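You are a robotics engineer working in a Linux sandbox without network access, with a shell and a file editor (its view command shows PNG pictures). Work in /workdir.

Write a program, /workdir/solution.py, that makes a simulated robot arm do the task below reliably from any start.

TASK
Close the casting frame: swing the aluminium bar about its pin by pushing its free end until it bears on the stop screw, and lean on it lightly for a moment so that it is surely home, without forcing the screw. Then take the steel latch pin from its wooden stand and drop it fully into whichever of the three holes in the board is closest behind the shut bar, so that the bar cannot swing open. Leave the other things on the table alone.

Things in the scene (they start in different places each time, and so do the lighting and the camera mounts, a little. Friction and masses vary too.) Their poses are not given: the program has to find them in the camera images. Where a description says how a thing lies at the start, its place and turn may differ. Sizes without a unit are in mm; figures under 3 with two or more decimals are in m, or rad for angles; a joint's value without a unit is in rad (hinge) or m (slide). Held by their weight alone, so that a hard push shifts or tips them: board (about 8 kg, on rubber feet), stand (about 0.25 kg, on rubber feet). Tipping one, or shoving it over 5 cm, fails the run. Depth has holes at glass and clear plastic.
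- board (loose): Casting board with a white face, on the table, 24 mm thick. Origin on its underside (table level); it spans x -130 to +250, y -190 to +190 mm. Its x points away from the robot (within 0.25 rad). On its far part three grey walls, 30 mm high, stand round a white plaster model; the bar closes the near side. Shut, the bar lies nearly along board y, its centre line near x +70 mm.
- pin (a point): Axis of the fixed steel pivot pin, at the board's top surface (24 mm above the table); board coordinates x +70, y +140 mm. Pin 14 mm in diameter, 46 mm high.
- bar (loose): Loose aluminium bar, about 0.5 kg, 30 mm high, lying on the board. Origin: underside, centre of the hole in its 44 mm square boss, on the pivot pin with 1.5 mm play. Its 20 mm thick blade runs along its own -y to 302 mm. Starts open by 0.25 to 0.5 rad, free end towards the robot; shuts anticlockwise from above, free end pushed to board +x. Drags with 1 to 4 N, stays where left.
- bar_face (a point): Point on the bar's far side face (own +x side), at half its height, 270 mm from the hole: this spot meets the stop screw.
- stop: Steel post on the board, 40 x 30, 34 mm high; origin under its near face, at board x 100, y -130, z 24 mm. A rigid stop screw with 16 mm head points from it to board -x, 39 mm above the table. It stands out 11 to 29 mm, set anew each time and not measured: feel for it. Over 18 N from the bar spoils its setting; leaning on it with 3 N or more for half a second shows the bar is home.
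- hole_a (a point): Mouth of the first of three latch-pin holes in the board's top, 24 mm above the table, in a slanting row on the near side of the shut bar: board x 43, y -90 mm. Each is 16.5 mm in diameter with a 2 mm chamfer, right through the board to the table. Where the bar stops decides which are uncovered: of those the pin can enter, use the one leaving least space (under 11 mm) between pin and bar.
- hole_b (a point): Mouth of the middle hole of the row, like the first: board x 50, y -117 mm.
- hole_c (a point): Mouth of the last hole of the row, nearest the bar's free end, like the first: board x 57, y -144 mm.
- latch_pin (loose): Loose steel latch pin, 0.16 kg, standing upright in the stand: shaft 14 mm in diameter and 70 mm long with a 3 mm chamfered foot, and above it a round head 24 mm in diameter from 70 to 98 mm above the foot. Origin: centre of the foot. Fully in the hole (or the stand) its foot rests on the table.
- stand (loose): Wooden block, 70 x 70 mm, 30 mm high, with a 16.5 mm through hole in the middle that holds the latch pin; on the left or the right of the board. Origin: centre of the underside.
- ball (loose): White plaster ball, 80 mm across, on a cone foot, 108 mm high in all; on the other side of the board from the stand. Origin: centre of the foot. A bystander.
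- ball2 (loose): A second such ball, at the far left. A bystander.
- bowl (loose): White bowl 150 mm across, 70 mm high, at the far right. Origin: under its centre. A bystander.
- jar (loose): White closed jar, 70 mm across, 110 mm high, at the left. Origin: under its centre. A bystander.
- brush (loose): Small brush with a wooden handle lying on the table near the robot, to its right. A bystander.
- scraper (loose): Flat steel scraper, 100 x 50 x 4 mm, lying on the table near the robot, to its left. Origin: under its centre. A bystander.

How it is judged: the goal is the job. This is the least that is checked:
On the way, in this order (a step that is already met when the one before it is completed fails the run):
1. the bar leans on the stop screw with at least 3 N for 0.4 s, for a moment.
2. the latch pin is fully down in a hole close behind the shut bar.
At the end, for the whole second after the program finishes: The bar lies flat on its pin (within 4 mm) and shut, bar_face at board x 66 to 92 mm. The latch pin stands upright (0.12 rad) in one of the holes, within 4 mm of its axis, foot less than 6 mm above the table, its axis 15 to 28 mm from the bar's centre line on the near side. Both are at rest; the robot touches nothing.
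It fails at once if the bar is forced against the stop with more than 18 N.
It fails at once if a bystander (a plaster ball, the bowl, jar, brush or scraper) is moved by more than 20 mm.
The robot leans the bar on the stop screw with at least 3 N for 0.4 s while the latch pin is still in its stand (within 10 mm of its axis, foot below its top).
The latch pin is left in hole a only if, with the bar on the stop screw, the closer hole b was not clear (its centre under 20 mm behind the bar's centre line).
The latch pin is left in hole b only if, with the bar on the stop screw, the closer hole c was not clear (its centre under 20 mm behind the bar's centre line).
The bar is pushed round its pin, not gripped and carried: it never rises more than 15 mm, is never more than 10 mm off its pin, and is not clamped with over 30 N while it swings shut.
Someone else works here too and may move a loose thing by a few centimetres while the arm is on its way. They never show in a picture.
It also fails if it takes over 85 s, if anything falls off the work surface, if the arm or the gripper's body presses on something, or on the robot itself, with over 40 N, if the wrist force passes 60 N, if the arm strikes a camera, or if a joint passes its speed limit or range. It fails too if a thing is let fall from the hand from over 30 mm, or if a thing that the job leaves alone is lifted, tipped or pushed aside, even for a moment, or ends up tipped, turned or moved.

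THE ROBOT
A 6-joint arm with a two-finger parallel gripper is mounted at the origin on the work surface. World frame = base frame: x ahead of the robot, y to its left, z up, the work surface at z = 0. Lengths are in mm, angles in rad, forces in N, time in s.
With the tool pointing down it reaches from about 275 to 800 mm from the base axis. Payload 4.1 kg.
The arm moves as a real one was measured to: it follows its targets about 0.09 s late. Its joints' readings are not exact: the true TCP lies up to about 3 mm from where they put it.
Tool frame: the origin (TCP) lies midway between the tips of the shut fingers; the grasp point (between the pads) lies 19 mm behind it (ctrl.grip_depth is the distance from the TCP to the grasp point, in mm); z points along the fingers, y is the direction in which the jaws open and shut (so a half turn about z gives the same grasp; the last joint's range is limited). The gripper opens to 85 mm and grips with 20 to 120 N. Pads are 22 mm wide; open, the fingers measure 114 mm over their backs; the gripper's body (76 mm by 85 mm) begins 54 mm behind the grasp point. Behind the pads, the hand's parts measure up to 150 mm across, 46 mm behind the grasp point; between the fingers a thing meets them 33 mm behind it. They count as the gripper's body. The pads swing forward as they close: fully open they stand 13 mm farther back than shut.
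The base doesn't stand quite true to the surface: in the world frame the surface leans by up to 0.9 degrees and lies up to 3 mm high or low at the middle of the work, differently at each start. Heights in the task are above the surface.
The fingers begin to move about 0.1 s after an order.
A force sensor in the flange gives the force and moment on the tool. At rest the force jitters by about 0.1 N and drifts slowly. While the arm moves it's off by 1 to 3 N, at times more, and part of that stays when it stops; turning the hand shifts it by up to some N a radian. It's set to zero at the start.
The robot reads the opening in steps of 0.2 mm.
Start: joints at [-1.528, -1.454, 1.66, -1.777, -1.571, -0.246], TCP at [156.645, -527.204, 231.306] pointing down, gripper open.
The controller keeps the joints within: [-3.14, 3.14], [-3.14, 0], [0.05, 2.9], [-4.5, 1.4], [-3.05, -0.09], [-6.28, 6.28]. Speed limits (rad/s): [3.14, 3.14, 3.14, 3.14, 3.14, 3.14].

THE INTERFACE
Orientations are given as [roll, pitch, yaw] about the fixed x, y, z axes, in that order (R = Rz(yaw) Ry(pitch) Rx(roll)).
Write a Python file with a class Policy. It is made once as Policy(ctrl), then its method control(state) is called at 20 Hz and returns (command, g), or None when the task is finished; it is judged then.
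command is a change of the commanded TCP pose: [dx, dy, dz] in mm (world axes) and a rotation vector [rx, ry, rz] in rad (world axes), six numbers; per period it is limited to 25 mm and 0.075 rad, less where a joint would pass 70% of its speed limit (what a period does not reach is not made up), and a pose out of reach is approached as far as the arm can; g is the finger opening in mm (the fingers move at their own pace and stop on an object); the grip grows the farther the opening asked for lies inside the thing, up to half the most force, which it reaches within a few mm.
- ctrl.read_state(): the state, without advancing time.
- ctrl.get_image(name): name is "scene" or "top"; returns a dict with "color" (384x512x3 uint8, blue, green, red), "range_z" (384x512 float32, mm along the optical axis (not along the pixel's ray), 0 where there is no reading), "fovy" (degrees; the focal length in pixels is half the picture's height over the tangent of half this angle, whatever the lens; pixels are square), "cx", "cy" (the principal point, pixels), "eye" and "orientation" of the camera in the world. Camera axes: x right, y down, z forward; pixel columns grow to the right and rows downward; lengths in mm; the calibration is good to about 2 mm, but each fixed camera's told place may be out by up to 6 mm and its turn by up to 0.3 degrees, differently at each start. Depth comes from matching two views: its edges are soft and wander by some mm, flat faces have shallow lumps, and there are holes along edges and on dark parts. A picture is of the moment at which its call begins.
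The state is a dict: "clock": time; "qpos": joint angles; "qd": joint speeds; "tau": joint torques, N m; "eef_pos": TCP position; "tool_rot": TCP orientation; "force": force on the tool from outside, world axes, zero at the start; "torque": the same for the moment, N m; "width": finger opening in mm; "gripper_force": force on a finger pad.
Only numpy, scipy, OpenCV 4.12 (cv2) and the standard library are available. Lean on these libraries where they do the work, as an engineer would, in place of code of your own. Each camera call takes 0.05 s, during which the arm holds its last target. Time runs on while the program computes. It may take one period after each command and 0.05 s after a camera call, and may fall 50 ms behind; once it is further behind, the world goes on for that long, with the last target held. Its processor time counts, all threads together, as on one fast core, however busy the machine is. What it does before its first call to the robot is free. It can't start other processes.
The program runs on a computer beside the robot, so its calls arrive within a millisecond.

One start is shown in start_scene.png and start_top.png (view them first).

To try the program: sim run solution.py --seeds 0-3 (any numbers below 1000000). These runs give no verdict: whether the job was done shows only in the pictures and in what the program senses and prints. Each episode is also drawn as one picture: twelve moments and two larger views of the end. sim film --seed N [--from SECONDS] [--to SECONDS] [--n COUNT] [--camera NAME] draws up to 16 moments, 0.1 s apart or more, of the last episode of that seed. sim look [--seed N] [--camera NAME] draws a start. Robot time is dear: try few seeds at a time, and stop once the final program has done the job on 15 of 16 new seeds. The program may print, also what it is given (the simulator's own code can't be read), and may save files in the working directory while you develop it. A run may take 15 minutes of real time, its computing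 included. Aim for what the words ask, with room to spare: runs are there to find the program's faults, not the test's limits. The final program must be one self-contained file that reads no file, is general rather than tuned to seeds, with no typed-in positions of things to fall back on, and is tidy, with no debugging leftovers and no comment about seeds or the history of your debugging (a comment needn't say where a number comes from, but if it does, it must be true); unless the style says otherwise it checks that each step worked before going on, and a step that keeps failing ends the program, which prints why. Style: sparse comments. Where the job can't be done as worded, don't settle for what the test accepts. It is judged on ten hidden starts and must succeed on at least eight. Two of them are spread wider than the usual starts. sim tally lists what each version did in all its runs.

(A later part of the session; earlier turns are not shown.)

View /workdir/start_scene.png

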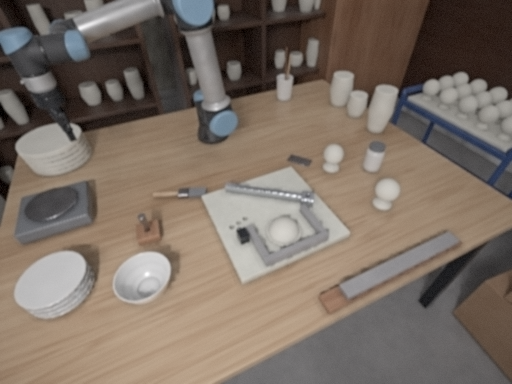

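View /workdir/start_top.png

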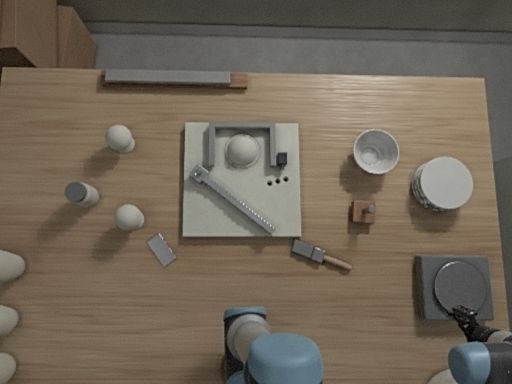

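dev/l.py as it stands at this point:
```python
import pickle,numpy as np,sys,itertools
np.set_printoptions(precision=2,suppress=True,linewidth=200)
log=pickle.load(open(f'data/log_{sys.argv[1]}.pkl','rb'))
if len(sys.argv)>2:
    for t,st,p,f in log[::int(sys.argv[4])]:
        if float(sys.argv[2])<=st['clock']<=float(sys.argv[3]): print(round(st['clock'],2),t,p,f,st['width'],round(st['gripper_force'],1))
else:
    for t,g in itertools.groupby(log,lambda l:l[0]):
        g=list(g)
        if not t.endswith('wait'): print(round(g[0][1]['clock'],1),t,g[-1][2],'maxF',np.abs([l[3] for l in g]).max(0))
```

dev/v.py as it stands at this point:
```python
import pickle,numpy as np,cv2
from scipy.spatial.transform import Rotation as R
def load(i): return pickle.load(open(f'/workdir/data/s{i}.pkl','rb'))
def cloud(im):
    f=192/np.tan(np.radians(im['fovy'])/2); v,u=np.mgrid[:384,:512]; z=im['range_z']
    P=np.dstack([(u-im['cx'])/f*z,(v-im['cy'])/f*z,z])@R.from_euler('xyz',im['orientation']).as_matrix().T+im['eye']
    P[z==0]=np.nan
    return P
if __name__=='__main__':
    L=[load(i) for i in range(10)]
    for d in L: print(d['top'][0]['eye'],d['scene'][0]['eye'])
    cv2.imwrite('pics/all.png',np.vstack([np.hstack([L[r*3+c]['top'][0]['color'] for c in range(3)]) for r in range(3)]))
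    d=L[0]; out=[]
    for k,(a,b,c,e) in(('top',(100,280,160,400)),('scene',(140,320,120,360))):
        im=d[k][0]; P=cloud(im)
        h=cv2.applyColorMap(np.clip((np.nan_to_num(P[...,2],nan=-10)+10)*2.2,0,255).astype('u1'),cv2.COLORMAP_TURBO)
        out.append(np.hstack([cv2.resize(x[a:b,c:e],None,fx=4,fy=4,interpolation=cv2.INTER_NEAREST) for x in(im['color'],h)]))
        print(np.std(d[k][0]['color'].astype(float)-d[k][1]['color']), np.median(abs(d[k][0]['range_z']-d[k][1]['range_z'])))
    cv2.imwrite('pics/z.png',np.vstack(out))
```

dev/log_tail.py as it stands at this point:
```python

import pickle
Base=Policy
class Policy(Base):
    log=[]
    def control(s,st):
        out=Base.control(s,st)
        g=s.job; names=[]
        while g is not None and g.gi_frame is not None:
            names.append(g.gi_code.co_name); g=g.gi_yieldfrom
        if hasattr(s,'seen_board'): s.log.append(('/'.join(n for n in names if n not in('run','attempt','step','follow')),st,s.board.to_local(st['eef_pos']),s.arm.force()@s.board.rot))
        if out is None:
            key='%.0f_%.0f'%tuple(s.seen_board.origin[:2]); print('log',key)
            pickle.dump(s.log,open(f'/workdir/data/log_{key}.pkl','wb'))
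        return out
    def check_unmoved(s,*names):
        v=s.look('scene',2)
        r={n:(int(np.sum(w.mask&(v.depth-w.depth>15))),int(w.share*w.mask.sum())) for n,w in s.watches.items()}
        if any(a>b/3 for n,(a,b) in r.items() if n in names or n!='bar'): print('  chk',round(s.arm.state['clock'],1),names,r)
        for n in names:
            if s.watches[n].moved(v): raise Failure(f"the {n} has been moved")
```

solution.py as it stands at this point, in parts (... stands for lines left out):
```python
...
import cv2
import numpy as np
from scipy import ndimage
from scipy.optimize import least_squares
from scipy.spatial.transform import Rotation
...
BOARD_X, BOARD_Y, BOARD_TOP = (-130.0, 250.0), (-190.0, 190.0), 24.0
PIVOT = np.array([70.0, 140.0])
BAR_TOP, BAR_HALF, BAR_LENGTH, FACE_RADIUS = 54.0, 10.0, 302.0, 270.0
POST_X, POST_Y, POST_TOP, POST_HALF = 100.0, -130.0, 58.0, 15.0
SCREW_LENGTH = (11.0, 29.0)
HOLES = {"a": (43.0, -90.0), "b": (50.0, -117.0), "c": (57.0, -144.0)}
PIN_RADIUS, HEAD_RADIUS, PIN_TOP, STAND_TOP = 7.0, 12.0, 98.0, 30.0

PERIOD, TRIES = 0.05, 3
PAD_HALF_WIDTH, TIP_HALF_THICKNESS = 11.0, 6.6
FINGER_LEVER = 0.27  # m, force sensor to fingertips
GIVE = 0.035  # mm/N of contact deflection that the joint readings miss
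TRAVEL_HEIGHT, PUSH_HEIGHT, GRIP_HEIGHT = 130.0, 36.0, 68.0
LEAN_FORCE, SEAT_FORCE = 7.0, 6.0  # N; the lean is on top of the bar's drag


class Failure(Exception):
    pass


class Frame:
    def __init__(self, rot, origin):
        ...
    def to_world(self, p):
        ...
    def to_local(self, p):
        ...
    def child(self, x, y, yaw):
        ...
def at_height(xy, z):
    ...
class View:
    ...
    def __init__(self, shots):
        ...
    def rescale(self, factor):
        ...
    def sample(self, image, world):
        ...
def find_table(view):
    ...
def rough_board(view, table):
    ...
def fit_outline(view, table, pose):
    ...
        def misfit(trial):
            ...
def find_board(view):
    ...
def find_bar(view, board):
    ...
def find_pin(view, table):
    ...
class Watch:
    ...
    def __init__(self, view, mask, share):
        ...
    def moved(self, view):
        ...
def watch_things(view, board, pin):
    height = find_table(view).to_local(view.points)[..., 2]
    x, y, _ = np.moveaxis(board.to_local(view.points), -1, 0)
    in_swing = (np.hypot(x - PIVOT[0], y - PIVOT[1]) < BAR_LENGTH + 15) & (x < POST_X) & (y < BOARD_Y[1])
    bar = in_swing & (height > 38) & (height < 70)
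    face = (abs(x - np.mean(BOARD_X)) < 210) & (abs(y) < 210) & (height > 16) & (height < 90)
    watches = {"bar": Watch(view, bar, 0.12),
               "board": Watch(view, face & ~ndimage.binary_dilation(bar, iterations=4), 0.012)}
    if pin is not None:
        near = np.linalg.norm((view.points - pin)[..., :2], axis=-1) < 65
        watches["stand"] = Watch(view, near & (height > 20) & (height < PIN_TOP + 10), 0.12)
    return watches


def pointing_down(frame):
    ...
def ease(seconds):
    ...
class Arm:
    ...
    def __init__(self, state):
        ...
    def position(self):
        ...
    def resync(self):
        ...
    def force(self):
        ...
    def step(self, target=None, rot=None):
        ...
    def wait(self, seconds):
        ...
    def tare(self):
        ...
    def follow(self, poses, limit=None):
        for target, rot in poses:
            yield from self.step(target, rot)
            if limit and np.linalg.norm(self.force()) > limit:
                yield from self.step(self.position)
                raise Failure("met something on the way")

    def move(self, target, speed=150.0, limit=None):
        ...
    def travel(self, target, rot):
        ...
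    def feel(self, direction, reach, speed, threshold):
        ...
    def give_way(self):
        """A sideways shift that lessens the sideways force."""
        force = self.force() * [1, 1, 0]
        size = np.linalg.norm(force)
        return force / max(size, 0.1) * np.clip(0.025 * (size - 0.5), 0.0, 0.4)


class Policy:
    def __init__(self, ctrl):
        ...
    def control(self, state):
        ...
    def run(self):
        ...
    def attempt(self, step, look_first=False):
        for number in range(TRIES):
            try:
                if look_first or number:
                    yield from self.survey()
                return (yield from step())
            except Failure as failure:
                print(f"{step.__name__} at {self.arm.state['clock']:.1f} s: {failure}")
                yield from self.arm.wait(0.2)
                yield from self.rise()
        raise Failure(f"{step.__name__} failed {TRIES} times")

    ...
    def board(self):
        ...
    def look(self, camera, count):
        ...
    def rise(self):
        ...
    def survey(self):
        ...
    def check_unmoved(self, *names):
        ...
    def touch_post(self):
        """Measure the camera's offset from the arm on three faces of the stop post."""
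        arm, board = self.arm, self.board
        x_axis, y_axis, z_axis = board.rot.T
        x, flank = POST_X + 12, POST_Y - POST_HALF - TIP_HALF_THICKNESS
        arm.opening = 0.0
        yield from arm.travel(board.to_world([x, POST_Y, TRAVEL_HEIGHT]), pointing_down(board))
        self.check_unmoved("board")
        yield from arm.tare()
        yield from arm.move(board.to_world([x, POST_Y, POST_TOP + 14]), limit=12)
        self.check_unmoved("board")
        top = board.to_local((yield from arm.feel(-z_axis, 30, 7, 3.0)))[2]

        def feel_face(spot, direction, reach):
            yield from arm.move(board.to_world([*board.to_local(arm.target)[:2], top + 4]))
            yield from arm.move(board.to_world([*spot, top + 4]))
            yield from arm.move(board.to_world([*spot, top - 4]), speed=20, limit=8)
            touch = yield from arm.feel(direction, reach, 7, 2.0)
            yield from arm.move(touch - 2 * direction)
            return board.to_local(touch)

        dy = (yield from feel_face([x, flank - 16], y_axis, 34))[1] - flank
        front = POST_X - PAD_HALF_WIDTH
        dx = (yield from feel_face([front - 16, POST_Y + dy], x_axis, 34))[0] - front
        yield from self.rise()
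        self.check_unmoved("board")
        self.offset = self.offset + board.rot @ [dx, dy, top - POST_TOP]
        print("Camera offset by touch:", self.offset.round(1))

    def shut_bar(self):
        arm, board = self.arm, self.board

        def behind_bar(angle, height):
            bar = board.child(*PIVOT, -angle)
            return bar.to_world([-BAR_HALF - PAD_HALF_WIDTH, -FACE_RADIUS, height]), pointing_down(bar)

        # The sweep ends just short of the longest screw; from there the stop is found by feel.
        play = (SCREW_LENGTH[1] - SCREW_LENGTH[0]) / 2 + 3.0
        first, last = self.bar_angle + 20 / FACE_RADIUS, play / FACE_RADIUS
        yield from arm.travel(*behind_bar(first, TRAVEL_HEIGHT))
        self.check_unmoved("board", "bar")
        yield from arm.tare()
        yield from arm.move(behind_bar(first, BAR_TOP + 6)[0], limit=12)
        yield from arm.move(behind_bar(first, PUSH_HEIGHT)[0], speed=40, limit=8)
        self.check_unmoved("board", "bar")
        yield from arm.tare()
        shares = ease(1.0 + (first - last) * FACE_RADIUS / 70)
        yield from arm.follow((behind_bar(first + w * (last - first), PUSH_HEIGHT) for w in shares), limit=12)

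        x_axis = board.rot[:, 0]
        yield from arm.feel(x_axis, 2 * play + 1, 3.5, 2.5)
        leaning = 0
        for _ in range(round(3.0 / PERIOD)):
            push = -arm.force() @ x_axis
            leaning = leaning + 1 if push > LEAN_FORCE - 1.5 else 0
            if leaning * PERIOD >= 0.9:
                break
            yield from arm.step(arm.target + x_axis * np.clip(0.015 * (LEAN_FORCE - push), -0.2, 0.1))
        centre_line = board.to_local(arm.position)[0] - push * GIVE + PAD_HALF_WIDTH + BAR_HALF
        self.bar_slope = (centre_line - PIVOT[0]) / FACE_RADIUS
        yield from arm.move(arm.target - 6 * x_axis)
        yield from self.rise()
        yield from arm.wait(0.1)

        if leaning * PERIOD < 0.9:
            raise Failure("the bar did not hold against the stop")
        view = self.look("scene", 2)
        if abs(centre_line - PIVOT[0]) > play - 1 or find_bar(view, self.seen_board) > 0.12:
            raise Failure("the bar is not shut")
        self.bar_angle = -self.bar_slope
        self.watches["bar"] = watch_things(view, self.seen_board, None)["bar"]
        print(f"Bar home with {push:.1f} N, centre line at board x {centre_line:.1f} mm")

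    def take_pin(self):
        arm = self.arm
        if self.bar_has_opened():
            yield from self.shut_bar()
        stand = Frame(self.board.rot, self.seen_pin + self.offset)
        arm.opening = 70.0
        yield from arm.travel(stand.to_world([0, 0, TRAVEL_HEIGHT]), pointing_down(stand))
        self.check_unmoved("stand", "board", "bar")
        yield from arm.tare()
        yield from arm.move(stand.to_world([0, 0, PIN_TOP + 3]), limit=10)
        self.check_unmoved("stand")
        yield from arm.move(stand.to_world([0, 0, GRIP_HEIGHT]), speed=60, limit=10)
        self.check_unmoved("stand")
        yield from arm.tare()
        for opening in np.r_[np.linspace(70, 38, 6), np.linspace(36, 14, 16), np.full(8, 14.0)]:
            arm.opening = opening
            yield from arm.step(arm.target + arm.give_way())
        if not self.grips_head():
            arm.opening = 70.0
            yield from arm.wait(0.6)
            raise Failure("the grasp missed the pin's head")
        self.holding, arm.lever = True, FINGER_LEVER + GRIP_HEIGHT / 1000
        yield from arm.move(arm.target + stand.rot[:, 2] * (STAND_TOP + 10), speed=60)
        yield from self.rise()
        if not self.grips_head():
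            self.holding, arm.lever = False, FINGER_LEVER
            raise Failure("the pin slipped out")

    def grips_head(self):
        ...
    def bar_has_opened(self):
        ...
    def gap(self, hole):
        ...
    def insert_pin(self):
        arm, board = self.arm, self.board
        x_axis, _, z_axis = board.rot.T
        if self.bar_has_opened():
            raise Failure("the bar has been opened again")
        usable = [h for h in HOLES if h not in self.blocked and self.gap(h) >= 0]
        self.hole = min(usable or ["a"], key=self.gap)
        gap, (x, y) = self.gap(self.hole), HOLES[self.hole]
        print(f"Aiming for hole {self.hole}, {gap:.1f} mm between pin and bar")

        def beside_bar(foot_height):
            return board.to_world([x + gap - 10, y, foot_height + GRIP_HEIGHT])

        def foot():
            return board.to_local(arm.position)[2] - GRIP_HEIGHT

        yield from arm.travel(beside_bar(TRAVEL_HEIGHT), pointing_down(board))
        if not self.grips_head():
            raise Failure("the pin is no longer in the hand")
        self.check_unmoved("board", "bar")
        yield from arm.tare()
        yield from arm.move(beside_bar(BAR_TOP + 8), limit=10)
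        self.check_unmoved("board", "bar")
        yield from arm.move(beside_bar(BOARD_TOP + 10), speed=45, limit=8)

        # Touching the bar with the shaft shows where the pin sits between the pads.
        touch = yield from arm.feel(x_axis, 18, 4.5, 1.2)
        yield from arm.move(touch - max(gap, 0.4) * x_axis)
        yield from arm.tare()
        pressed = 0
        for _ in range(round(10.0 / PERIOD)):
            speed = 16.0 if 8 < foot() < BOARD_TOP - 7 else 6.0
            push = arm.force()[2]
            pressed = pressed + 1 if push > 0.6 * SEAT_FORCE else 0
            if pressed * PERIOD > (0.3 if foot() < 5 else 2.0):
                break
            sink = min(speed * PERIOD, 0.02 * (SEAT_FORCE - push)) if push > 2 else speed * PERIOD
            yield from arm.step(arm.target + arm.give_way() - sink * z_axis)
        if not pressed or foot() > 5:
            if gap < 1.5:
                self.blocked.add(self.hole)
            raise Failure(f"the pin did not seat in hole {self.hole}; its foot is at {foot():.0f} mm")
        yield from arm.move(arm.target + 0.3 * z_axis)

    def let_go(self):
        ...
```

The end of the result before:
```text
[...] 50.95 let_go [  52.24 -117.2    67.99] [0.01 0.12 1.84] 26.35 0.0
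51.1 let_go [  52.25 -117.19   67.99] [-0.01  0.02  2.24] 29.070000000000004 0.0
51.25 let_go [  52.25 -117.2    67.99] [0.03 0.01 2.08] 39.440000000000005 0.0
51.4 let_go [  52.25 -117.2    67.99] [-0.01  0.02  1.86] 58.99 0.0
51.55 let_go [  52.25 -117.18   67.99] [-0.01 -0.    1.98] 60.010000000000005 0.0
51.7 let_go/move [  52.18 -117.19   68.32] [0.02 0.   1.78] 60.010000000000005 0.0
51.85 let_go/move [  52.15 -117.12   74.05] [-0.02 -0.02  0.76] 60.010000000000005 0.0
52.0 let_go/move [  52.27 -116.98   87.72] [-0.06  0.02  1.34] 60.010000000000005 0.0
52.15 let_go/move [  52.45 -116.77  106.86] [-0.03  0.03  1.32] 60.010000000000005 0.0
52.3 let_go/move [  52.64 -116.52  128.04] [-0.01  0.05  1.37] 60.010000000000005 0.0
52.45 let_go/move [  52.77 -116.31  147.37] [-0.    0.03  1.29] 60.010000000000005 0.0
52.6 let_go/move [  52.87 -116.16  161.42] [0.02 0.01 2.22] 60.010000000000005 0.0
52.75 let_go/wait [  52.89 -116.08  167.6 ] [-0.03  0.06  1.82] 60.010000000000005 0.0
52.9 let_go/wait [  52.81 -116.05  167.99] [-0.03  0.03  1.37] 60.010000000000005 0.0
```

```bash
cd /workdir; python3 - <<'E'
s=open('solution.py').read()
s=s.replace('''    bar = in_swing & (height > 38) & (height < 70)
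''','''    by_arm = ndimage.binary_dilation(height > 85, iterations=6)
    bar = in_swing & (height > 38) & (height < 70) & ~by_arm
''')
s=s.replace('''        yield from self.rise()
        yield from arm.wait(0.1)
''','''        yield from self.rise()
        yield from arm.wait(0.25)
''')
open('solution.py','w').write(s)
s=open('dev/log_tail.py').read()
s=s.replace("    log=[]\n","    log=[]; chk=[]\n").replace("        r={n:","        s.chk.append((s.arm.state['clock'],names,v.depth.astype('f4'),{n:(w.depth,w.mask) for n,w in s.watches.items()},s.holding))\n        r={n:")
s=s.replace("            pickle.dump(s.log","            pickle.dump(s.chk,open(f'/workdir/data/chk_{key}.pkl','wb'))\n            pickle.dump(s.log").replace("if n in names or n!='bar')","if n in names or (n!='bar' and not s.holding))")
s+='''    def survey(s):
        yield from Base.survey(s)
        print('  survey',round(s.arm.state['clock'],1),s.seen_board.origin.round(1),round(s.bar_angle,3),None if s.seen_pin is None else s.seen_pin.round(1))
'''
open('dev/log_tail.py','w').write(s)
E
cat solution.py dev/log_tail.py > dev/run.py; sim run dev/run.py --seeds 4-9
```

```text
seed 4: ran (53.64 s, 0.09 s of it while the program computed)
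  peaks (forces smoothed over 0.04 s; joint_speed as a share of its limit): {'wrist_N': 9.28, 'joint_speed': 0.36}
  printed:
      survey 0.0 [575.8 -56.8   1.5] 0.681 [ 461.3 -407.9    4. ]
    Camera offset by touch: [7.3 0.4 3. ]
    Bar home with 7.0 N, centre line at board x 71.6 mm
    Aiming for hole b, 4.5 mm between pin and bar
    Done: the latch pin is in hole b.
    log 576_-57
seed 5: ran (51.6 s, 0.15 s of it while the program computed)
  peaks (forces smoothed over 0.04 s; joint_speed as a share of its limit): {'wrist_N': 9.05, 'joint_speed': 0.42}
  printed:
      survey 0.0 [589.6 -21.   -1.3] 0.888 [ 519.  -414.8   -6.7]
    Camera offset by touch: [ 4.2 -0.1  1.7]
    Bar home with 7.0 N, centre line at board x 61.8 mm
    Aiming for hole a, 3.0 mm between pin and bar
    Done: the latch pin is in hole a.
    log 590_-21
seed 6: ran (56.66 s, 0.11 s of it while the program computed)
  peaks (forces smoothed over 0.04 s; joint_speed as a share of its limit): {'wrist_N': 9.1, 'joint_speed': 0.33}
  printed:
      survey 0.0 [527.3 -52.1   6.4] 0.725 [ 407.1 -428.6    8.4]
    Camera offset by touch: [ 2.9  0.7 -3.3]
    Bar home with 6.9 N, centre line at board x 78.2 mm
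    Aiming for hole c, 4.7 mm between pin and bar
    Done: the latch pin is in hole c.
    log 527_-52
seed 7: ran (53.44 s, 0.14 s of it while the program computed)
  peaks (forces smoothed over 0.04 s; joint_speed as a share of its limit): {'wrist_N': 9.03, 'joint_speed': 0.37}
  printed:
      survey 0.0 [575.3  50.6   4.5] 0.696 [ 476.9 -369.6   -1.3]
    Camera offset by touch: [ 3.3  0.9 -0.9]
    Bar home with 7.0 N, centre line at board x 66.2 mm
    Aiming for hole a, 6.7 mm between pin and bar
    Done: the latch pin is in hole a.
    log 575_51
seed 8: ran (57.25 s, 0.25 s of it while the program computed)
  peaks (forces smoothed over 0.04 s; joint_speed as a share of its limit): {'wrist_N': 9.14, 'joint_speed': 0.41}
  printed:
      survey 0.0 [540.4 108.7   3. ] 0.864 [ 458.4 -322.8    4.1]
    Camera offset by touch: [ 1.5  3.4 -1.6]
      chk 21.4 ('board', 'bar') {'bar': (5, 71), 'board': (1, 89), 'stand': (19, 50)}
    Bar home with 6.9 N, centre line at board x 76.1 mm
    Aiming for hole c, 2.4 mm between pin and bar
    Done: the latch pin is in hole c.
    log 540_109
seed 9: ran (56.53 s, 0.13 s of it while the program computed)
  peaks (forces smoothed over 0.04 s; joint_speed as a share of its limit): {'wrist_N': 9.14, 'joint_speed': 0.34}
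  printed:
      survey 0.0 [532.  -87.8   3.5] 0.89 [456.4 320.3   1.9]
    Camera offset by touch: [-3.8 -2.7 -2.1]
    Bar home with 7.0 N, centre line at board x 73.5 mm
    Aiming for hole b, 6.3 mm between pin and bar
    Done: the latch pin is in hole b.
    log 532_-88
seed 4 drawn, picture: /workdir/pics/film_21_4.png
seed 5 drawn, picture: /workdir/pics/film_21_5.png
seed 6 drawn, picture: /workdir/pics/film_21_6.png
seed 7 drawn, picture: /workdir/pics/film_21_7.png
seed 8 drawn, picture: /workdir/pics/film_21_8.png
seed 9 drawn, picture: /workdir/pics/film_21_9.png
6 run
```

View /workdir/pics/film_21_8.png

```bash
cd /workdir; for k in 576_-57 590_-21 527_-52 575_51 540_109 532_-88; do python3 dev/l.py $k | grep -E "take_pin \[|insert_pin \[|insert_pin/feel \[|shut_bar \["; echo; done; sim tally
cat > dev/c.py <<'E'
import pickle,glob,numpy as np
from scipy import ndimage
for f in glob.glob('data/chk_*'):
    print(f)
    C=pickle.load(open(f,'rb'))
    for n in('stand','board','bar'):
        print('  ',n,[(int(np.sum(w[n][1]&(d-w[n][0]>15)))) for t,names,d,w,h in C if n in w and (n in names or n=='stand')], C[0][3][n][1].sum())
E
python3 dev/c.py
```

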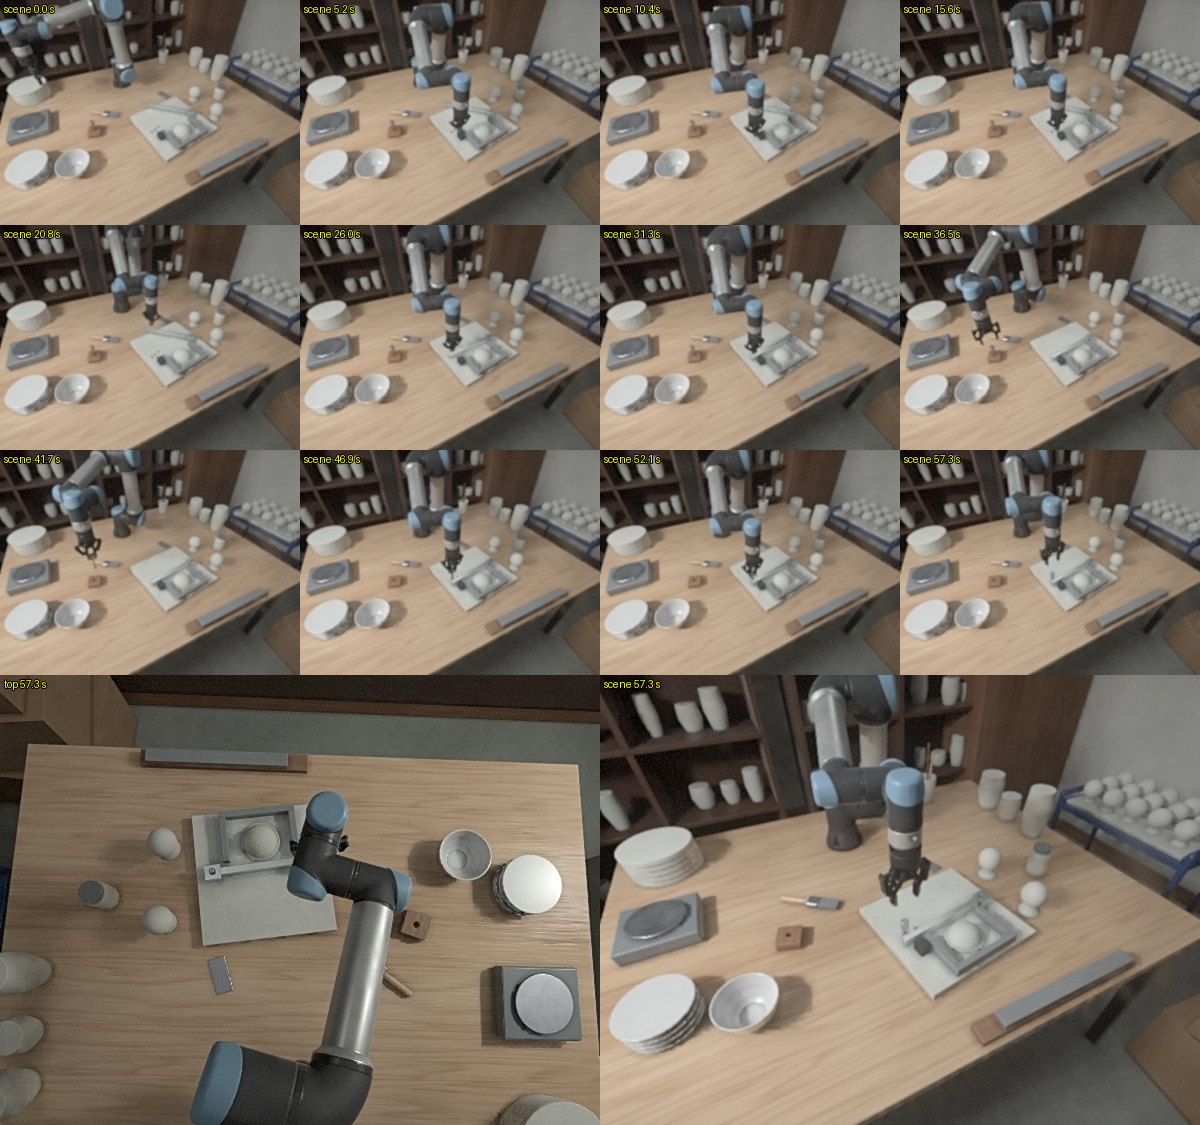

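```text
20.8 shut_bar [  36.37 -128.71   36.03] maxF [0.65 0.39 1.19]
29.0 shut_bar [  50.85 -128.82   36.02] maxF [6.97 0.21 4.29]
34.9 take_pin [ -37.02 -367.67   68.2 ] maxF [0.45 0.51 2.4 ]
42.0 insert_pin/feel [  54.29 -116.97  101.79] maxF [1.41 0.15 1.05]
45.0 insert_pin [  49.93 -116.96   68.65] maxF [1.12 0.58 7.47]

20.7 shut_bar [  36.44 -128.71   35.99] maxF [0.8  0.72 0.91]
26.9 shut_bar [  41.04 -128.82   35.97] maxF [6.98 0.54 4.63]
32.9 take_pin [ -26.64 -399.31   68.2 ] maxF [0.25 0.37 2.4 ]
40.2 insert_pin/feel [ 44.42 -89.96 101.75] maxF [1.32 0.12 0.61]
42.8 insert_pin [ 41.61 -89.94  67.79] maxF [1.09 0.91 7.38]

20.9 shut_bar [  36.42 -128.74   36.01] maxF [1.74 1.4  2.14]
31.3 shut_bar [  57.5  -128.9    35.92] maxF [6.99 0.25 3.32]
37.3 take_pin [ -97.65 -383.1    68.2 ] maxF [0.35 1.14 2.07]
44.5 insert_pin/feel [  64.41 -143.94  101.77] maxF [1.38 0.07 0.85]
48.1 insert_pin [  59.91 -143.91   69.16] maxF [1.11 1.14 6.89]

21.1 shut_bar [  36.37 -128.72   35.99] maxF [0.67 0.64 1.79]
27.8 shut_bar [  45.42 -128.85   35.94] maxF [6.96 0.5  3.69]
33.9 take_pin [ -41.22 -429.65   68.18] maxF [0.47 0.34 2.72]
41.2 insert_pin/feel [ 51.72 -89.96 101.75] maxF [1.66 0.09 1.43]
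44.7 insert_pin [ 45.12 -89.94  67.96] maxF [0.99 0.49 7.13]

21.7 shut_bar [  36.43 -128.7    35.98] maxF [0.56 0.71 1.4 ]
31.9 shut_bar [  55.35 -128.83   35.95] maxF [6.94 0.28 3.94]
38.0 take_pin [-141.84 -415.7    68.16] maxF [0.39 0.81 2.96]
45.4 insert_pin/feel [  60.32 -143.94  101.76] maxF [1.33 0.12 0.87]
48.5 insert_pin [  58.   -143.89   68.42] maxF [0.95 0.83 6.04]

19.5 shut_bar [  36.45 -128.76   36.02] maxF [0.54 0.54 1.31]
29.1 shut_bar [  52.74 -128.89   36.01] maxF [6.92 1.16 4.  ]
36.0 take_pin [-19.14 414.93  68.22] maxF [0.62 1.54 2.75]
44.1 insert_pin/feel [  59.23 -116.99  101.8 ] maxF [1.54 0.08 1.07]
47.7 insert_pin [  52.73 -118.06   68.04] maxF [1.15 2.57 7.34]

version 1, dev/grab.py: 2 runs, on seeds 0-1; peak wrist force 0 N, highest fall 0 mm, largest shift of a thing to be left alone 0 mm
version 2, dev/grab.py: 8 runs, on seeds 2-9; peak wrist force 0 N, highest fall 0 mm, largest shift of a thing to be left alone 0 mm
version 3, dev/exp.py: 1 runs, on seeds 0; peak wrist force 10 N, highest fall 0 mm, largest shift of a thing to be left alone 0 mm
version 4, dev/exp2.py: 1 runs, on seeds 1; peak wrist force 7 N, highest fall 0 mm, largest shift of a thing to be left alone 0 mm
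version 5, dev/run.py: 3 runs, on seeds 1-3; peak wrist force 9 N, highest fall 0 mm, largest shift of a thing to be left alone 1 mm
version 6, dev/run.py: 6 runs, on seeds 4-9; peak wrist force 9 N, highest fall 0 mm, largest shift of a thing to be left alone 0 mm
The program as it stands hasn't run.
data/chk_575_51.pkl
   stand [2, 3, 2, 3, 4, 4, 1, 2, 115, 109] 482
   board [4, 2, 1, 2, 0, 0, 3, 5] 8699
   bar [0, 1, 22, 1, 5] 772
data/chk_590_-21.pkl
   stand [2, 0, 4, 4, 7, 11, 5, 0, 125, 127] 543
   board [2, 2, 1, 0, 7, 3, 0, 3] 9548
   bar [2, 1, 0, 1, 0] 798
data/chk_527_-52.pkl
   stand [1, 11, 7, 5, 0, 9, 19, 10, 125, 125] 490
   board [0, 2, 0, 1, 3, 4, 2, 0] 8676
   bar [12, 2, 2, 0, 2] 702
data/chk_532_-88.pkl
   stand [3, 5, 0, 0, 4, 2, 1, 1, 57, 57] 243
   board [3, 13, 10, 7, 4, 20, 4, 0] 8917
   bar [0, 9, 2, 0, 2] 785
data/chk_540_109.pkl
   stand [5, 6, 6, 12, 19, 4, 12, 12, 103, 105] 421
   board [3, 2, 5, 0, 1, 2, 5, 1] 7449
   bar [4, 5, 1, 7, 3] 596
data/chk_576_-57.pkl
   stand [0, 4, 2, 0, 0, 1, 0, 0, 112, 111] 465
   board [1, 1, 2, 1, 3, 1, 6, 0] 9757
   bar [1, 5, 0, 0, 1] 811
```

```bash
cd /workdir; python3 - <<'E'
s=open('solution.py').read()
def rep(a,b):
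    global s
    assert s.count(a)==1,a
    s=s.replace(a,b)
rep('''            if limit and np.linalg.norm(self.force()) > limit:
                yield from self.step(self.position)
''','''            force = self.force()
            if limit and np.linalg.norm(force) > limit:
                yield from self.step(self.position + 2 * force / np.linalg.norm(force))
''')
rep("-z_axis, 30, 7, 3.0","-z_axis, 30, 7, 4.0")
rep("LEAN_FORCE, SEAT_FORCE = 7.0, 6.0","LEAN_FORCE, SEAT_FORCE = 7.0, 8.0")
rep("if push > 2 else speed","if push > SEAT_FORCE / 2 else speed")
rep("arm.target + 0.3 * z_axis","arm.target + 0.4 * z_axis")
rep('''        arm, board = self.arm, self.board

        def behind_bar(angle, height):
            bar = board.child(*PIVOT, -angle)
            return bar.to_world([-BAR_HALF - PAD_HALF_WIDTH, -FACE_RADIUS, height]), pointing_down(bar)
''','''        """Swing the bar home with the shut fingers, or with the pin's shaft if that is already in hand."""
        arm, board = self.arm, self.board
        half_width, overhang = (PIN_RADIUS, GRIP_HEIGHT) if self.holding else (PAD_HALF_WIDTH, 0.0)
        if not self.holding:
            arm.opening = 0.0

        def behind_bar(angle, height):
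            bar = board.child(*PIVOT, -angle)
            return bar.to_world([-BAR_HALF - half_width, -FACE_RADIUS, height + overhang]), pointing_down(bar)
''')
rep("push * GIVE + PAD_HALF_WIDTH + BAR_HALF","push * GIVE + half_width + BAR_HALF")
rep('''        self.bar_slope = (centre_line - PIVOT[0]) / FACE_RADIUS
''','')
rep('''        if abs(centre_line - PIVOT[0]) > play - 1 or find_bar(view, self.seen_board) > 0.12:
            raise Failure("the bar is not shut")
''','''        if not self.holding:
            self.bar_slope = (centre_line - PIVOT[0]) / FACE_RADIUS
        if abs(self.bar_slope) > last or find_bar(view, self.seen_board) > 0.12:
            raise Failure("the bar is not shut")
''')
rep('''            raise Failure("the bar has been opened again")''','''            yield from self.shut_bar()''')
open('solution.py','w').write(s)
E
cat > dev/stageA.py <<'E'

Logged=Policy
class Policy(Logged):
    def run(s):
        arm=s.arm
        yield from s.attempt(s.touch_post, look_first=True)
        yield from s.attempt(s.shut_bar)
        st=Frame(s.board.rot,s.seen_pin+s.offset); arm.opening=60
        yield from arm.travel(st.to_world([0,0,130]),pointing_down(st)); yield from arm.move(st.to_world([0,0,68]))
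        arm.opening=14; yield from arm.wait(.8)
        d=st.origin-[1165,-310,0]; d[2]=0; d*=22/np.linalg.norm(d); print('drag',d.round(1))
        yield from arm.move(arm.target+d,speed=40); yield from arm.move(arm.target-d/15); arm.opening=70; yield from arm.wait(.7); yield from s.rise()
        yield from s.attempt(s.take_pin); yield from s.attempt(s.insert_pin); yield from s.let_go(); print('done',s.hole)
E
cat > dev/stageB.py <<'E'

Logged=Policy
class Policy(Logged):
    def run(s):
        arm=s.arm
        yield from s.attempt(s.touch_post, look_first=True)
        yield from s.attempt(s.shut_bar)
        B=s.board; x=70+s.bar_slope*170+10+11+8
        yield from arm.travel(B.to_world([x,-65,130]),pointing_down(B)); yield from arm.move(B.to_world([x,-65,46]))
        yield from arm.move(B.to_world([x-32,-65,46]),speed=50); yield from arm.move(arm.target+[3,0,0]); yield from s.rise()
        bar=s.watches['bar']; sh=bar.share; bar.share=9
        yield from s.attempt(s.take_pin); bar.share=sh
        yield from s.attempt(s.insert_pin); yield from s.let_go(); print('done',s.hole)
E
cat solution.py dev/log_tail.py dev/stageA.py > dev/runA.py; cat solution.py dev/log_tail.py dev/stageB.py > dev/runB.py; sim run dev/runA.py --seeds 2;  sim run dev/runB.py --seeds 5
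```

```text
seed 2: ran (68.52 s, 0.37 s of it while the program computed)
  peaks (forces smoothed over 0.04 s; joint_speed as a share of its limit): {'wrist_N': 8.76, 'joint_speed': 0.36}
  printed:
      survey 0.0 [606.   47.3   4.7] 0.671 [496.6 381.5   7.8]
    Camera offset by touch: [-4.7 -1.1 -3.3]
    Bar home with 7.0 N, centre line at board x 70.0 mm
    drag [-15.4  15.8   0. ]
      chk 36.8 ('stand', 'board', 'bar') {'bar': (2, 112), 'board': (9, 102), 'stand': (79, 29)}
    take_pin at 36.8 s: the stand has been moved
      survey 41.5 [606.   47.3   4.8] -0.011 [481.8 395.8   7.9]
    Aiming for hole b, 3.0 mm between pin and bar
    done b
    log 606_47
seed 2 drawn, picture: /workdir/pics/film_22_2.png
1 run
seed 5: ran (71.23 s, 0.28 s of it while the program computed)
  peaks (forces smoothed over 0.04 s; joint_speed as a share of its limit): {'wrist_N': 10.01, 'joint_speed': 0.42}
  printed:
      survey 0.0 [589.6 -21.   -1.3] 0.888 [ 519.  -414.8   -6.7]
    Camera offset by touch: [ 4.2 -0.1  1.8]
    Bar home with 7.0 N, centre line at board x 61.8 mm
    Aiming for hole a, 3.0 mm between pin and bar
      chk 41.8 ('board', 'bar') {'bar': (404, 115), 'board': (1, 114), 'stand': (127, 65)}
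    insert_pin at 41.8 s: the bar has been moved
      survey 44.9 [589.8 -21.   -1.7] 0.129 None
    Bar home with 6.2 N, centre line at board x 62.0 mm
    Aiming for hole a, 3.0 mm between pin and bar
    done a
    log 590_-21
seed 5 drawn, picture: /workdir/pics/film_23_5.png
1 run
```

```bash
cd /workdir; python3 dev/l.py 590_-21 | tail -22; sim film --seed 5 --from 50 --to 71.2 --n 8 --camera scene
cat > dev/t3.py <<'E'
import sys; sys.path.insert(0,'/workdir')
from solution import *
from v import load
import copy
for i in (0,1,8,9):
    d=load(i); top=View(d['top']); T,B=find_board(top); pin=find_pin(top,T); ref=View(d['scene'][:2]); W=watch_things(ref,B,pin)
    T2=find_table(ref); v,u=np.indices(ref.depth.shape)
    rays=at_height((np.dstack([u,v])-ref.centre)/ref.focal,1.)@ref.camera.rot.T
    flat=((T2.origin-ref.camera.origin)@T2.rot[:,2])/(rays@T2.rot[:,2])
    P=cv2.resize(ref.points,None,fx=3,fy=3).reshape(-1,3); l=B.to_local(P); h=T2.to_local(P)[:,2]
    for name,sel in(('board',(abs(l[:,0]-60)<210)&(abs(l[:,1])<210)&(h>3)),('stand',(np.linalg.norm((P-pin)[:,:2],axis=1)<65)&(h>3))):
        out=[]
        for sh in (0,15):
          for a in np.arange(8 if sh else 1)*np.pi/4:
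            q=ref.camera.to_local(P[sel]+[sh*np.cos(a),sh*np.sin(a),0]); uv=np.round(q[:,:2]/q[:,2:]*ref.focal+ref.centre).astype(int)
            S=np.zeros_like(flat);N=S.copy(); np.add.at(S,(uv[:,1],uv[:,0]),q[:,2]); np.add.at(N,(uv[:,1],uv[:,0]),1)
            z=np.where(N>0,S/np.maximum(N,1),flat); w=W[name]; out.append(int((w.mask&(z-w.depth>15)).sum()))
        print(i,name,int(w.share*w.mask.sum()),out)
for i in range(10):
    d=load(i); v=View(d['top']); T,B=find_board(v); p=T.to_local(v.points); pin=T.to_local(find_pin(v,T)); m=(np.linalg.norm(p[...,:2]-pin[:2],axis=-1)<40)&(p[...,2]>76)
    print(m.sum(),p[m][:,2].max().round(),np.ptp(p[m][:,:2],axis=0).round(),end=' | ')
E
python3 dev/t3.py
```

```text
44.9 insert_pin/shut_bar/travel [  -2.59 -126.81  198.23] maxF [0.57 0.64 2.25]
47.8 insert_pin/shut_bar/tare [  -1.28 -120.96  197.83] maxF [0.09 0.23 1.62]
47.9 insert_pin/shut_bar/move [  -1.34 -120.94  104.86] maxF [0.17 0.22 1.44]
49.9 insert_pin/shut_bar/tare [  -1.3  -120.96  103.83] maxF [0.18 0.05 1.06]
50.0 insert_pin/shut_bar [  40.14 -128.84  103.79] maxF [0.83 0.15 1.45]
51.8 insert_pin/shut_bar/feel/tare [  40.86 -128.95  103.8 ] maxF [0.36 0.04 0.76]
51.9 insert_pin/shut_bar/feel [  44.   -128.92  103.64] maxF [2.72 0.25 0.53]
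53.2 insert_pin/shut_bar [  45.2  -128.92  103.49] maxF [6.12 0.19 2.03]
55.5 insert_pin/shut_bar/move [  43.41 -128.94  103.45] maxF [6.22 0.16 1.49]
55.7 insert_pin/shut_bar/rise/move [  39.97 -127.88  191.19] maxF [0.66 0.35 1.81]
56.6 insert_pin/travel [ 36.84 -97.51 198.12] maxF [0.55 0.65 1.36]
57.6 insert_pin/tare [ 35.9  -89.97 197.83] maxF [0.48 0.19 0.08]
57.8 insert_pin/move [ 35.82 -89.95 103.03] maxF [0.15 0.21 1.91]
59.7 insert_pin/feel/tare [ 35.86 -89.95 101.8 ] maxF [0.15 0.17 0.6 ]
59.9 insert_pin/feel [ 44.38 -89.96 101.76] maxF [1.6  0.17 0.93]
62.1 insert_pin/move [ 43.95 -90.02 101.67] maxF [1.76 0.19 0.79]
62.3 insert_pin/tare [ 41.28 -89.92 101.51] maxF [0.07 0.05 0.45]
62.5 insert_pin [ 41.57 -89.94  68.01] maxF [1.32 0.79 8.32]
67.3 insert_pin/move [ 41.57 -89.93  68.05] maxF [1.23 0.59 7.78]
67.4 let_go [ 41.28 -89.91  67.89] maxF [1.06 0.59 6.9 ]
68.4 let_go/move [ 41.19 -88.69 164.31] maxF [0.32 0.21 2.01]
69.8  [ 41.08 -88.59 167.88] maxF [0.17 0.21 0.64]
picture: /workdir/pics/part_0_5.png
0 board 113 [0, 572, 967, 901, 1310, 1228, 831, 802, 748]
0 stand 27 [1, 73, 85, 75, 48, 75, 90, 64, 48]
1 board 108 [0, 603, 840, 1012, 1127, 1077, 1236, 672, 795]
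1 stand 59 [0, 88, 147, 170, 165, 130, 143, 180, 145]
8 board 89 [0, 529, 633, 820, 965, 913, 1043, 606, 639]
8 stand 50 [1, 75, 133, 161, 156, 107, 125, 149, 114]
9 board 107 [0, 516, 860, 936, 1078, 1088, 1231, 689, 767]
9 stand 29 [0, 76, 98, 75, 76, 80, 99, 83, 41]
44 99.0 [18. 24.] | 34 95.0 [16. 21.] | 35 97.0 [19. 20.] | 30 97.0 [16. 20.] | 40 100.0 [20. 23.] | 31 99.0 [13. 22.] | 40 97.0 [18. 23.] | 32 96.0 [19. 15.] | 39 95.0 [15. 23.] | 36 96.0 [17. 21.] |
```

View /workdir/pics/film_23_5.png

```bash
cd /workdir; sed -n '/^class Policy/,$p' solution.py
```

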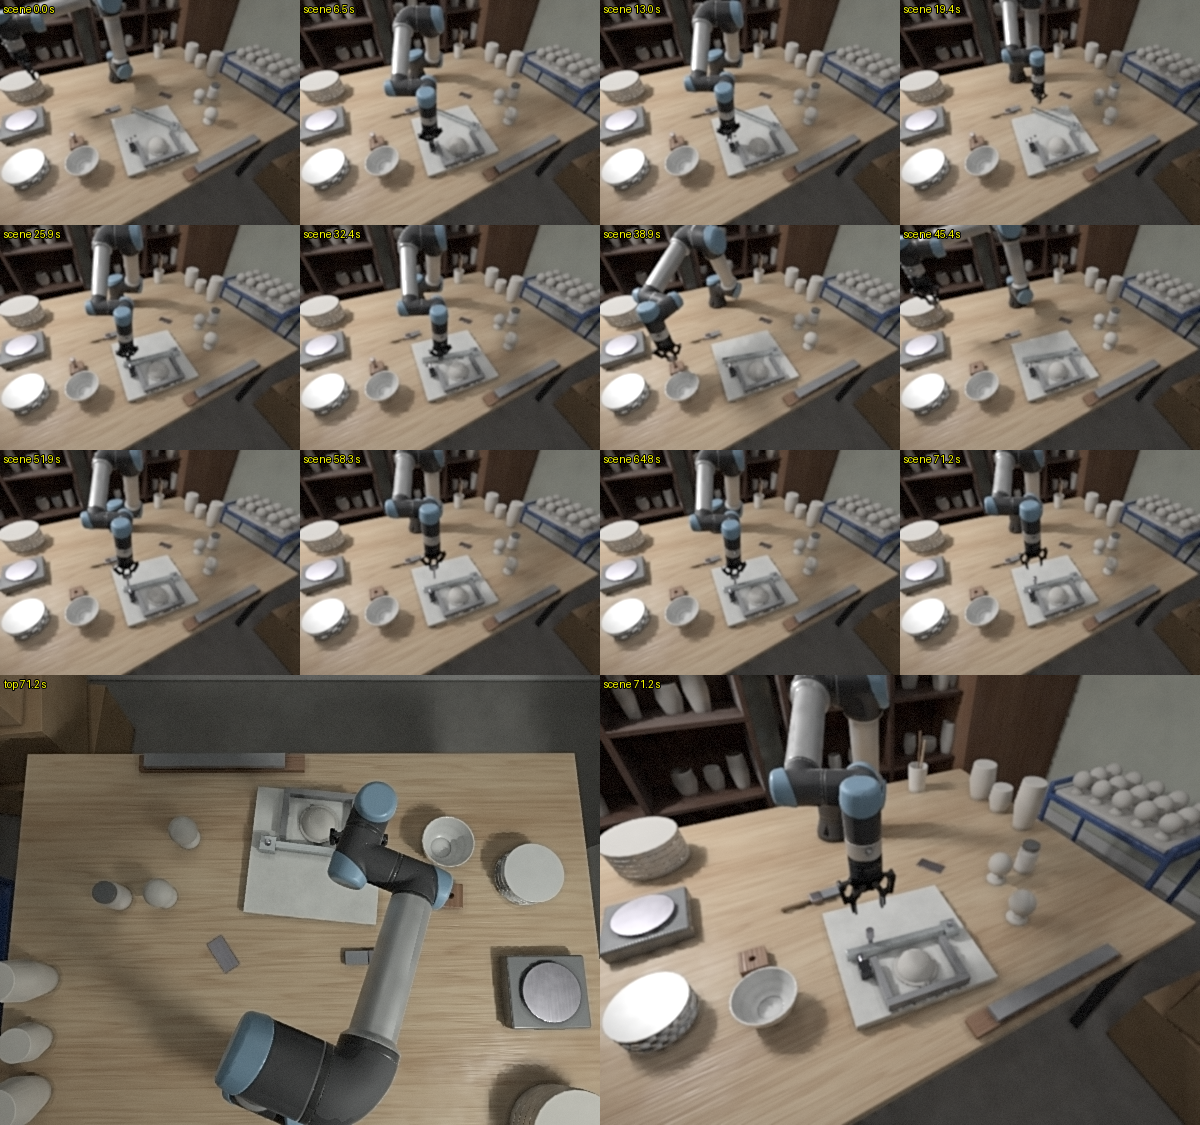

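```text
class Policy:
    def __init__(self, ctrl):
        self.ctrl = ctrl
        self.arm = self.job = None
        self.offset = np.zeros(3)
        self.holding = False
        self.blocked = set()

    def control(self, state):
        if self.job is None:
            self.arm, self.home, self.job = Arm(state), state["eef_pos"].copy(), self.run()
        self.arm.state = state
        return next(self.job, None)

    def run(self):
        try:
            yield from self.attempt(self.touch_post, look_first=True)
            yield from self.attempt(self.shut_bar)
            yield from self.attempt(self.take_pin)
            yield from self.attempt(self.insert_pin)
            yield from self.let_go()
            print(f"Done: the latch pin is in hole {self.hole}.")
        except Failure as failure:
            print(f"Stopped: {failure}.")

    def attempt(self, step, look_first=False):
        for number in range(TRIES):
            try:
                if look_first or number:
                    yield from self.survey()
                return (yield from step())
            except Failure as failure:
                print(f"{step.__name__} at {self.arm.state['clock']:.1f} s: {failure}")
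                yield from self.arm.wait(0.2)
                yield from self.rise()
        raise Failure(f"{step.__name__} failed {TRIES} times")

    @property
    def board(self):
        """The board as the arm knows it: the camera's estimate, corrected by touch."""
        return Frame(self.seen_board.rot, self.seen_board.origin + self.offset)

    def look(self, camera, count):
        return View([self.ctrl.get_image(camera) for _ in range(count)])

    def rise(self):
        arm = self.arm
        height = TRAVEL_HEIGHT + (GRIP_HEIGHT if self.holding else 0.0)
        if arm.target[2] < height:
            yield from arm.move(at_height(arm.target[:2], height), speed=300)

    def survey(self):
        """Find everything, with the arm at its start pose, out of the cameras' way."""
        if np.linalg.norm(self.arm.target - self.home) > 5:
            yield from self.arm.travel(self.home, self.arm.rot)
        top, scene = self.look("top", 3), self.look("scene", 2)
        table, self.seen_board = find_board(top)
        self.bar_angle = find_bar(top, self.seen_board)
        self.seen_pin = None if self.holding else find_pin(top, table)
        self.watches = watch_things(scene, self.seen_board, self.seen_pin)

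    def check_unmoved(self, *names):
        view = self.look("scene", 2)
        for name in names:
            if self.watches[name].moved(view):
                raise Failure(f"the {name} has been moved")

    def touch_post(self):
        """Measure the camera's offset from the arm on three faces of the stop post."""
        arm, board = self.arm, self.board
        x_axis, y_axis, z_axis = board.rot.T
        x, flank = POST_X + 12, POST_Y - POST_HALF - TIP_HALF_THICKNESS
        arm.opening = 0.0
        yield from arm.travel(board.to_world([x, POST_Y, TRAVEL_HEIGHT]), pointing_down(board))
        self.check_unmoved("board")
        yield from arm.tare()
        yield from arm.move(board.to_world([x, POST_Y, POST_TOP + 14]), limit=12)
        self.check_unmoved("board")
        top = board.to_local((yield from arm.feel(-z_axis, 30, 7, 4.0)))[2]

        def feel_face(spot, direction, reach):
            yield from arm.move(board.to_world([*board.to_local(arm.target)[:2], top + 4]))
            yield from arm.move(board.to_world([*spot, top + 4]))
            yield from arm.move(board.to_world([*spot, top - 4]), speed=20, limit=8)
            touch = yield from arm.feel(direction, reach, 7, 2.0)
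            yield from arm.move(touch - 2 * direction)
            return board.to_local(touch)

        dy = (yield from feel_face([x, flank - 16], y_axis, 34))[1] - flank
        front = POST_X - PAD_HALF_WIDTH
        dx = (yield from feel_face([front - 16, POST_Y + dy], x_axis, 34))[0] - front
        yield from self.rise()
        self.check_unmoved("board")
        self.offset = self.offset + board.rot @ [dx, dy, top - POST_TOP]
        print("Camera offset by touch:", self.offset.round(1))

    def shut_bar(self):
        """Swing the bar home with the shut fingers, or with the pin's shaft if that is already in hand."""
        arm, board = self.arm, self.board
        half_width, overhang = (PIN_RADIUS, GRIP_HEIGHT) if self.holding else (PAD_HALF_WIDTH, 0.0)
        if not self.holding:
            arm.opening = 0.0

        def behind_bar(angle, height):
            bar = board.child(*PIVOT, -angle)
            return bar.to_world([-BAR_HALF - half_width, -FACE_RADIUS, height + overhang]), pointing_down(bar)

        # The sweep ends just short of the longest screw; from there the stop is found by feel.
        play = (SCREW_LENGTH[1] - SCREW_LENGTH[0]) / 2 + 3.0
        first, last = self.bar_angle + 20 / FACE_RADIUS, play / FACE_RADIUS
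        yield from arm.travel(*behind_bar(first, TRAVEL_HEIGHT))
        self.check_unmoved("board", "bar")
        yield from arm.tare()
        yield from arm.move(behind_bar(first, BAR_TOP + 6)[0], limit=12)
        yield from arm.move(behind_bar(first, PUSH_HEIGHT)[0], speed=40, limit=8)
        self.check_unmoved("board", "bar")
        yield from arm.tare()
        shares = ease(1.0 + (first - last) * FACE_RADIUS / 70)
        yield from arm.follow((behind_bar(first + w * (last - first), PUSH_HEIGHT) for w in shares), limit=12)

        x_axis = board.rot[:, 0]
        yield from arm.feel(x_axis, 2 * play + 1, 3.5, 2.5)
        leaning = 0
        for _ in range(round(3.0 / PERIOD)):
            push = -arm.force() @ x_axis
            leaning = leaning + 1 if push > LEAN_FORCE - 1.5 else 0
            if leaning * PERIOD >= 0.9:
                break
            yield from arm.step(arm.target + x_axis * np.clip(0.015 * (LEAN_FORCE - push), -0.2, 0.1))
        centre_line = board.to_local(arm.position)[0] - push * GIVE + half_width + BAR_HALF
        yield from arm.move(arm.target - 6 * x_axis)
        yield from self.rise()
        yield from arm.wait(0.25)

        if leaning * PERIOD < 0.9:
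            raise Failure("the bar did not hold against the stop")
        view = self.look("scene", 2)
        if not self.holding:
            self.bar_slope = (centre_line - PIVOT[0]) / FACE_RADIUS
        if abs(self.bar_slope) > last or find_bar(view, self.seen_board) > 0.12:
            raise Failure("the bar is not shut")
        self.bar_angle = -self.bar_slope
        self.watches["bar"] = watch_things(view, self.seen_board, None)["bar"]
        print(f"Bar home with {push:.1f} N, centre line at board x {centre_line:.1f} mm")

    def take_pin(self):
        arm = self.arm
        if self.bar_has_opened():
            yield from self.shut_bar()
        stand = Frame(self.board.rot, self.seen_pin + self.offset)
        arm.opening = 70.0
        yield from arm.travel(stand.to_world([0, 0, TRAVEL_HEIGHT]), pointing_down(stand))
        self.check_unmoved("stand", "board", "bar")
        yield from arm.tare()
        yield from arm.move(stand.to_world([0, 0, PIN_TOP + 3]), limit=10)
        self.check_unmoved("stand")
        yield from arm.move(stand.to_world([0, 0, GRIP_HEIGHT]), speed=60, limit=10)
        self.check_unmoved("stand")
        yield from arm.tare()
        for opening in np.r_[np.linspace(70, 38, 6), np.linspace(36, 14, 16), np.full(8, 14.0)]:
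            arm.opening = opening
            yield from arm.step(arm.target + arm.give_way())
        if not self.grips_head():
            arm.opening = 70.0
            yield from arm.wait(0.6)
            raise Failure("the grasp missed the pin's head")
        self.holding, arm.lever = True, FINGER_LEVER + GRIP_HEIGHT / 1000
        yield from arm.move(arm.target + stand.rot[:, 2] * (STAND_TOP + 10), speed=60)
        yield from self.rise()
        if not self.grips_head():
            self.holding, arm.lever = False, FINGER_LEVER
            raise Failure("the pin slipped out")

    def grips_head(self):
        return abs(self.arm.state["width"] - 2 * HEAD_RADIUS) < 3 and self.arm.state["gripper_force"] > 10

    def bar_has_opened(self):
        return self.bar_angle > 0.03 - self.bar_slope

    def gap(self, hole):
        """Space between the shut bar and a pin in the middle of this hole."""
        x, y = HOLES[hole]
        return PIVOT[0] + self.bar_slope * (PIVOT[1] - y) - BAR_HALF - PIN_RADIUS - x

    def insert_pin(self):
        arm, board = self.arm, self.board
        x_axis, _, z_axis = board.rot.T
        if self.bar_has_opened():
            yield from self.shut_bar()
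        usable = [h for h in HOLES if h not in self.blocked and self.gap(h) >= 0]
        self.hole = min(usable or ["a"], key=self.gap)
        gap, (x, y) = self.gap(self.hole), HOLES[self.hole]
        print(f"Aiming for hole {self.hole}, {gap:.1f} mm between pin and bar")

        def beside_bar(foot_height):
            return board.to_world([x + gap - 10, y, foot_height + GRIP_HEIGHT])

        def foot():
            return board.to_local(arm.position)[2] - GRIP_HEIGHT

        yield from arm.travel(beside_bar(TRAVEL_HEIGHT), pointing_down(board))
        if not self.grips_head():
            raise Failure("the pin is no longer in the hand")
        self.check_unmoved("board", "bar")
        yield from arm.tare()
        yield from arm.move(beside_bar(BAR_TOP + 8), limit=10)
        self.check_unmoved("board", "bar")
        yield from arm.move(beside_bar(BOARD_TOP + 10), speed=45, limit=8)

        # Touching the bar with the shaft shows where the pin sits between the pads.
        touch = yield from arm.feel(x_axis, 18, 4.5, 1.2)
        yield from arm.move(touch - max(gap, 0.4) * x_axis)
        yield from arm.tare()
        pressed = 0
        for _ in range(round(10.0 / PERIOD)):
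            speed = 16.0 if 8 < foot() < BOARD_TOP - 7 else 6.0
            push = arm.force()[2]
            pressed = pressed + 1 if push > 0.6 * SEAT_FORCE else 0
            if pressed * PERIOD > (0.3 if foot() < 5 else 2.0):
                break
            sink = min(speed * PERIOD, 0.02 * (SEAT_FORCE - push)) if push > SEAT_FORCE / 2 else speed * PERIOD
            yield from arm.step(arm.target + arm.give_way() - sink * z_axis)
        if not pressed or foot() > 5:
            if gap < 1.5:
                self.blocked.add(self.hole)
            raise Failure(f"the pin did not seat in hole {self.hole}; its foot is at {foot():.0f} mm")
        yield from arm.move(arm.target + 0.4 * z_axis)

    def let_go(self):
        arm = self.arm
        for opening in np.r_[np.linspace(22, 30, 10), np.linspace(34, 60, 5), np.full(6, 60.0)]:
            arm.opening = opening
            yield from arm.step()
        self.holding = False
        yield from arm.move(arm.target + [0, 0, 100])
        yield from arm.wait(0.3)
        p = self.seen_board.to_local(self.look("scene", 2).points)
        near = np.linalg.norm(p[..., :2] - HOLES[self.hole], axis=-1) < 35
        if np.sum(near & (abs(p[..., 2] - (PIN_TOP - 8)) < 18)) < 12:
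            raise Failure("the pin is not seen standing in its hole")
```

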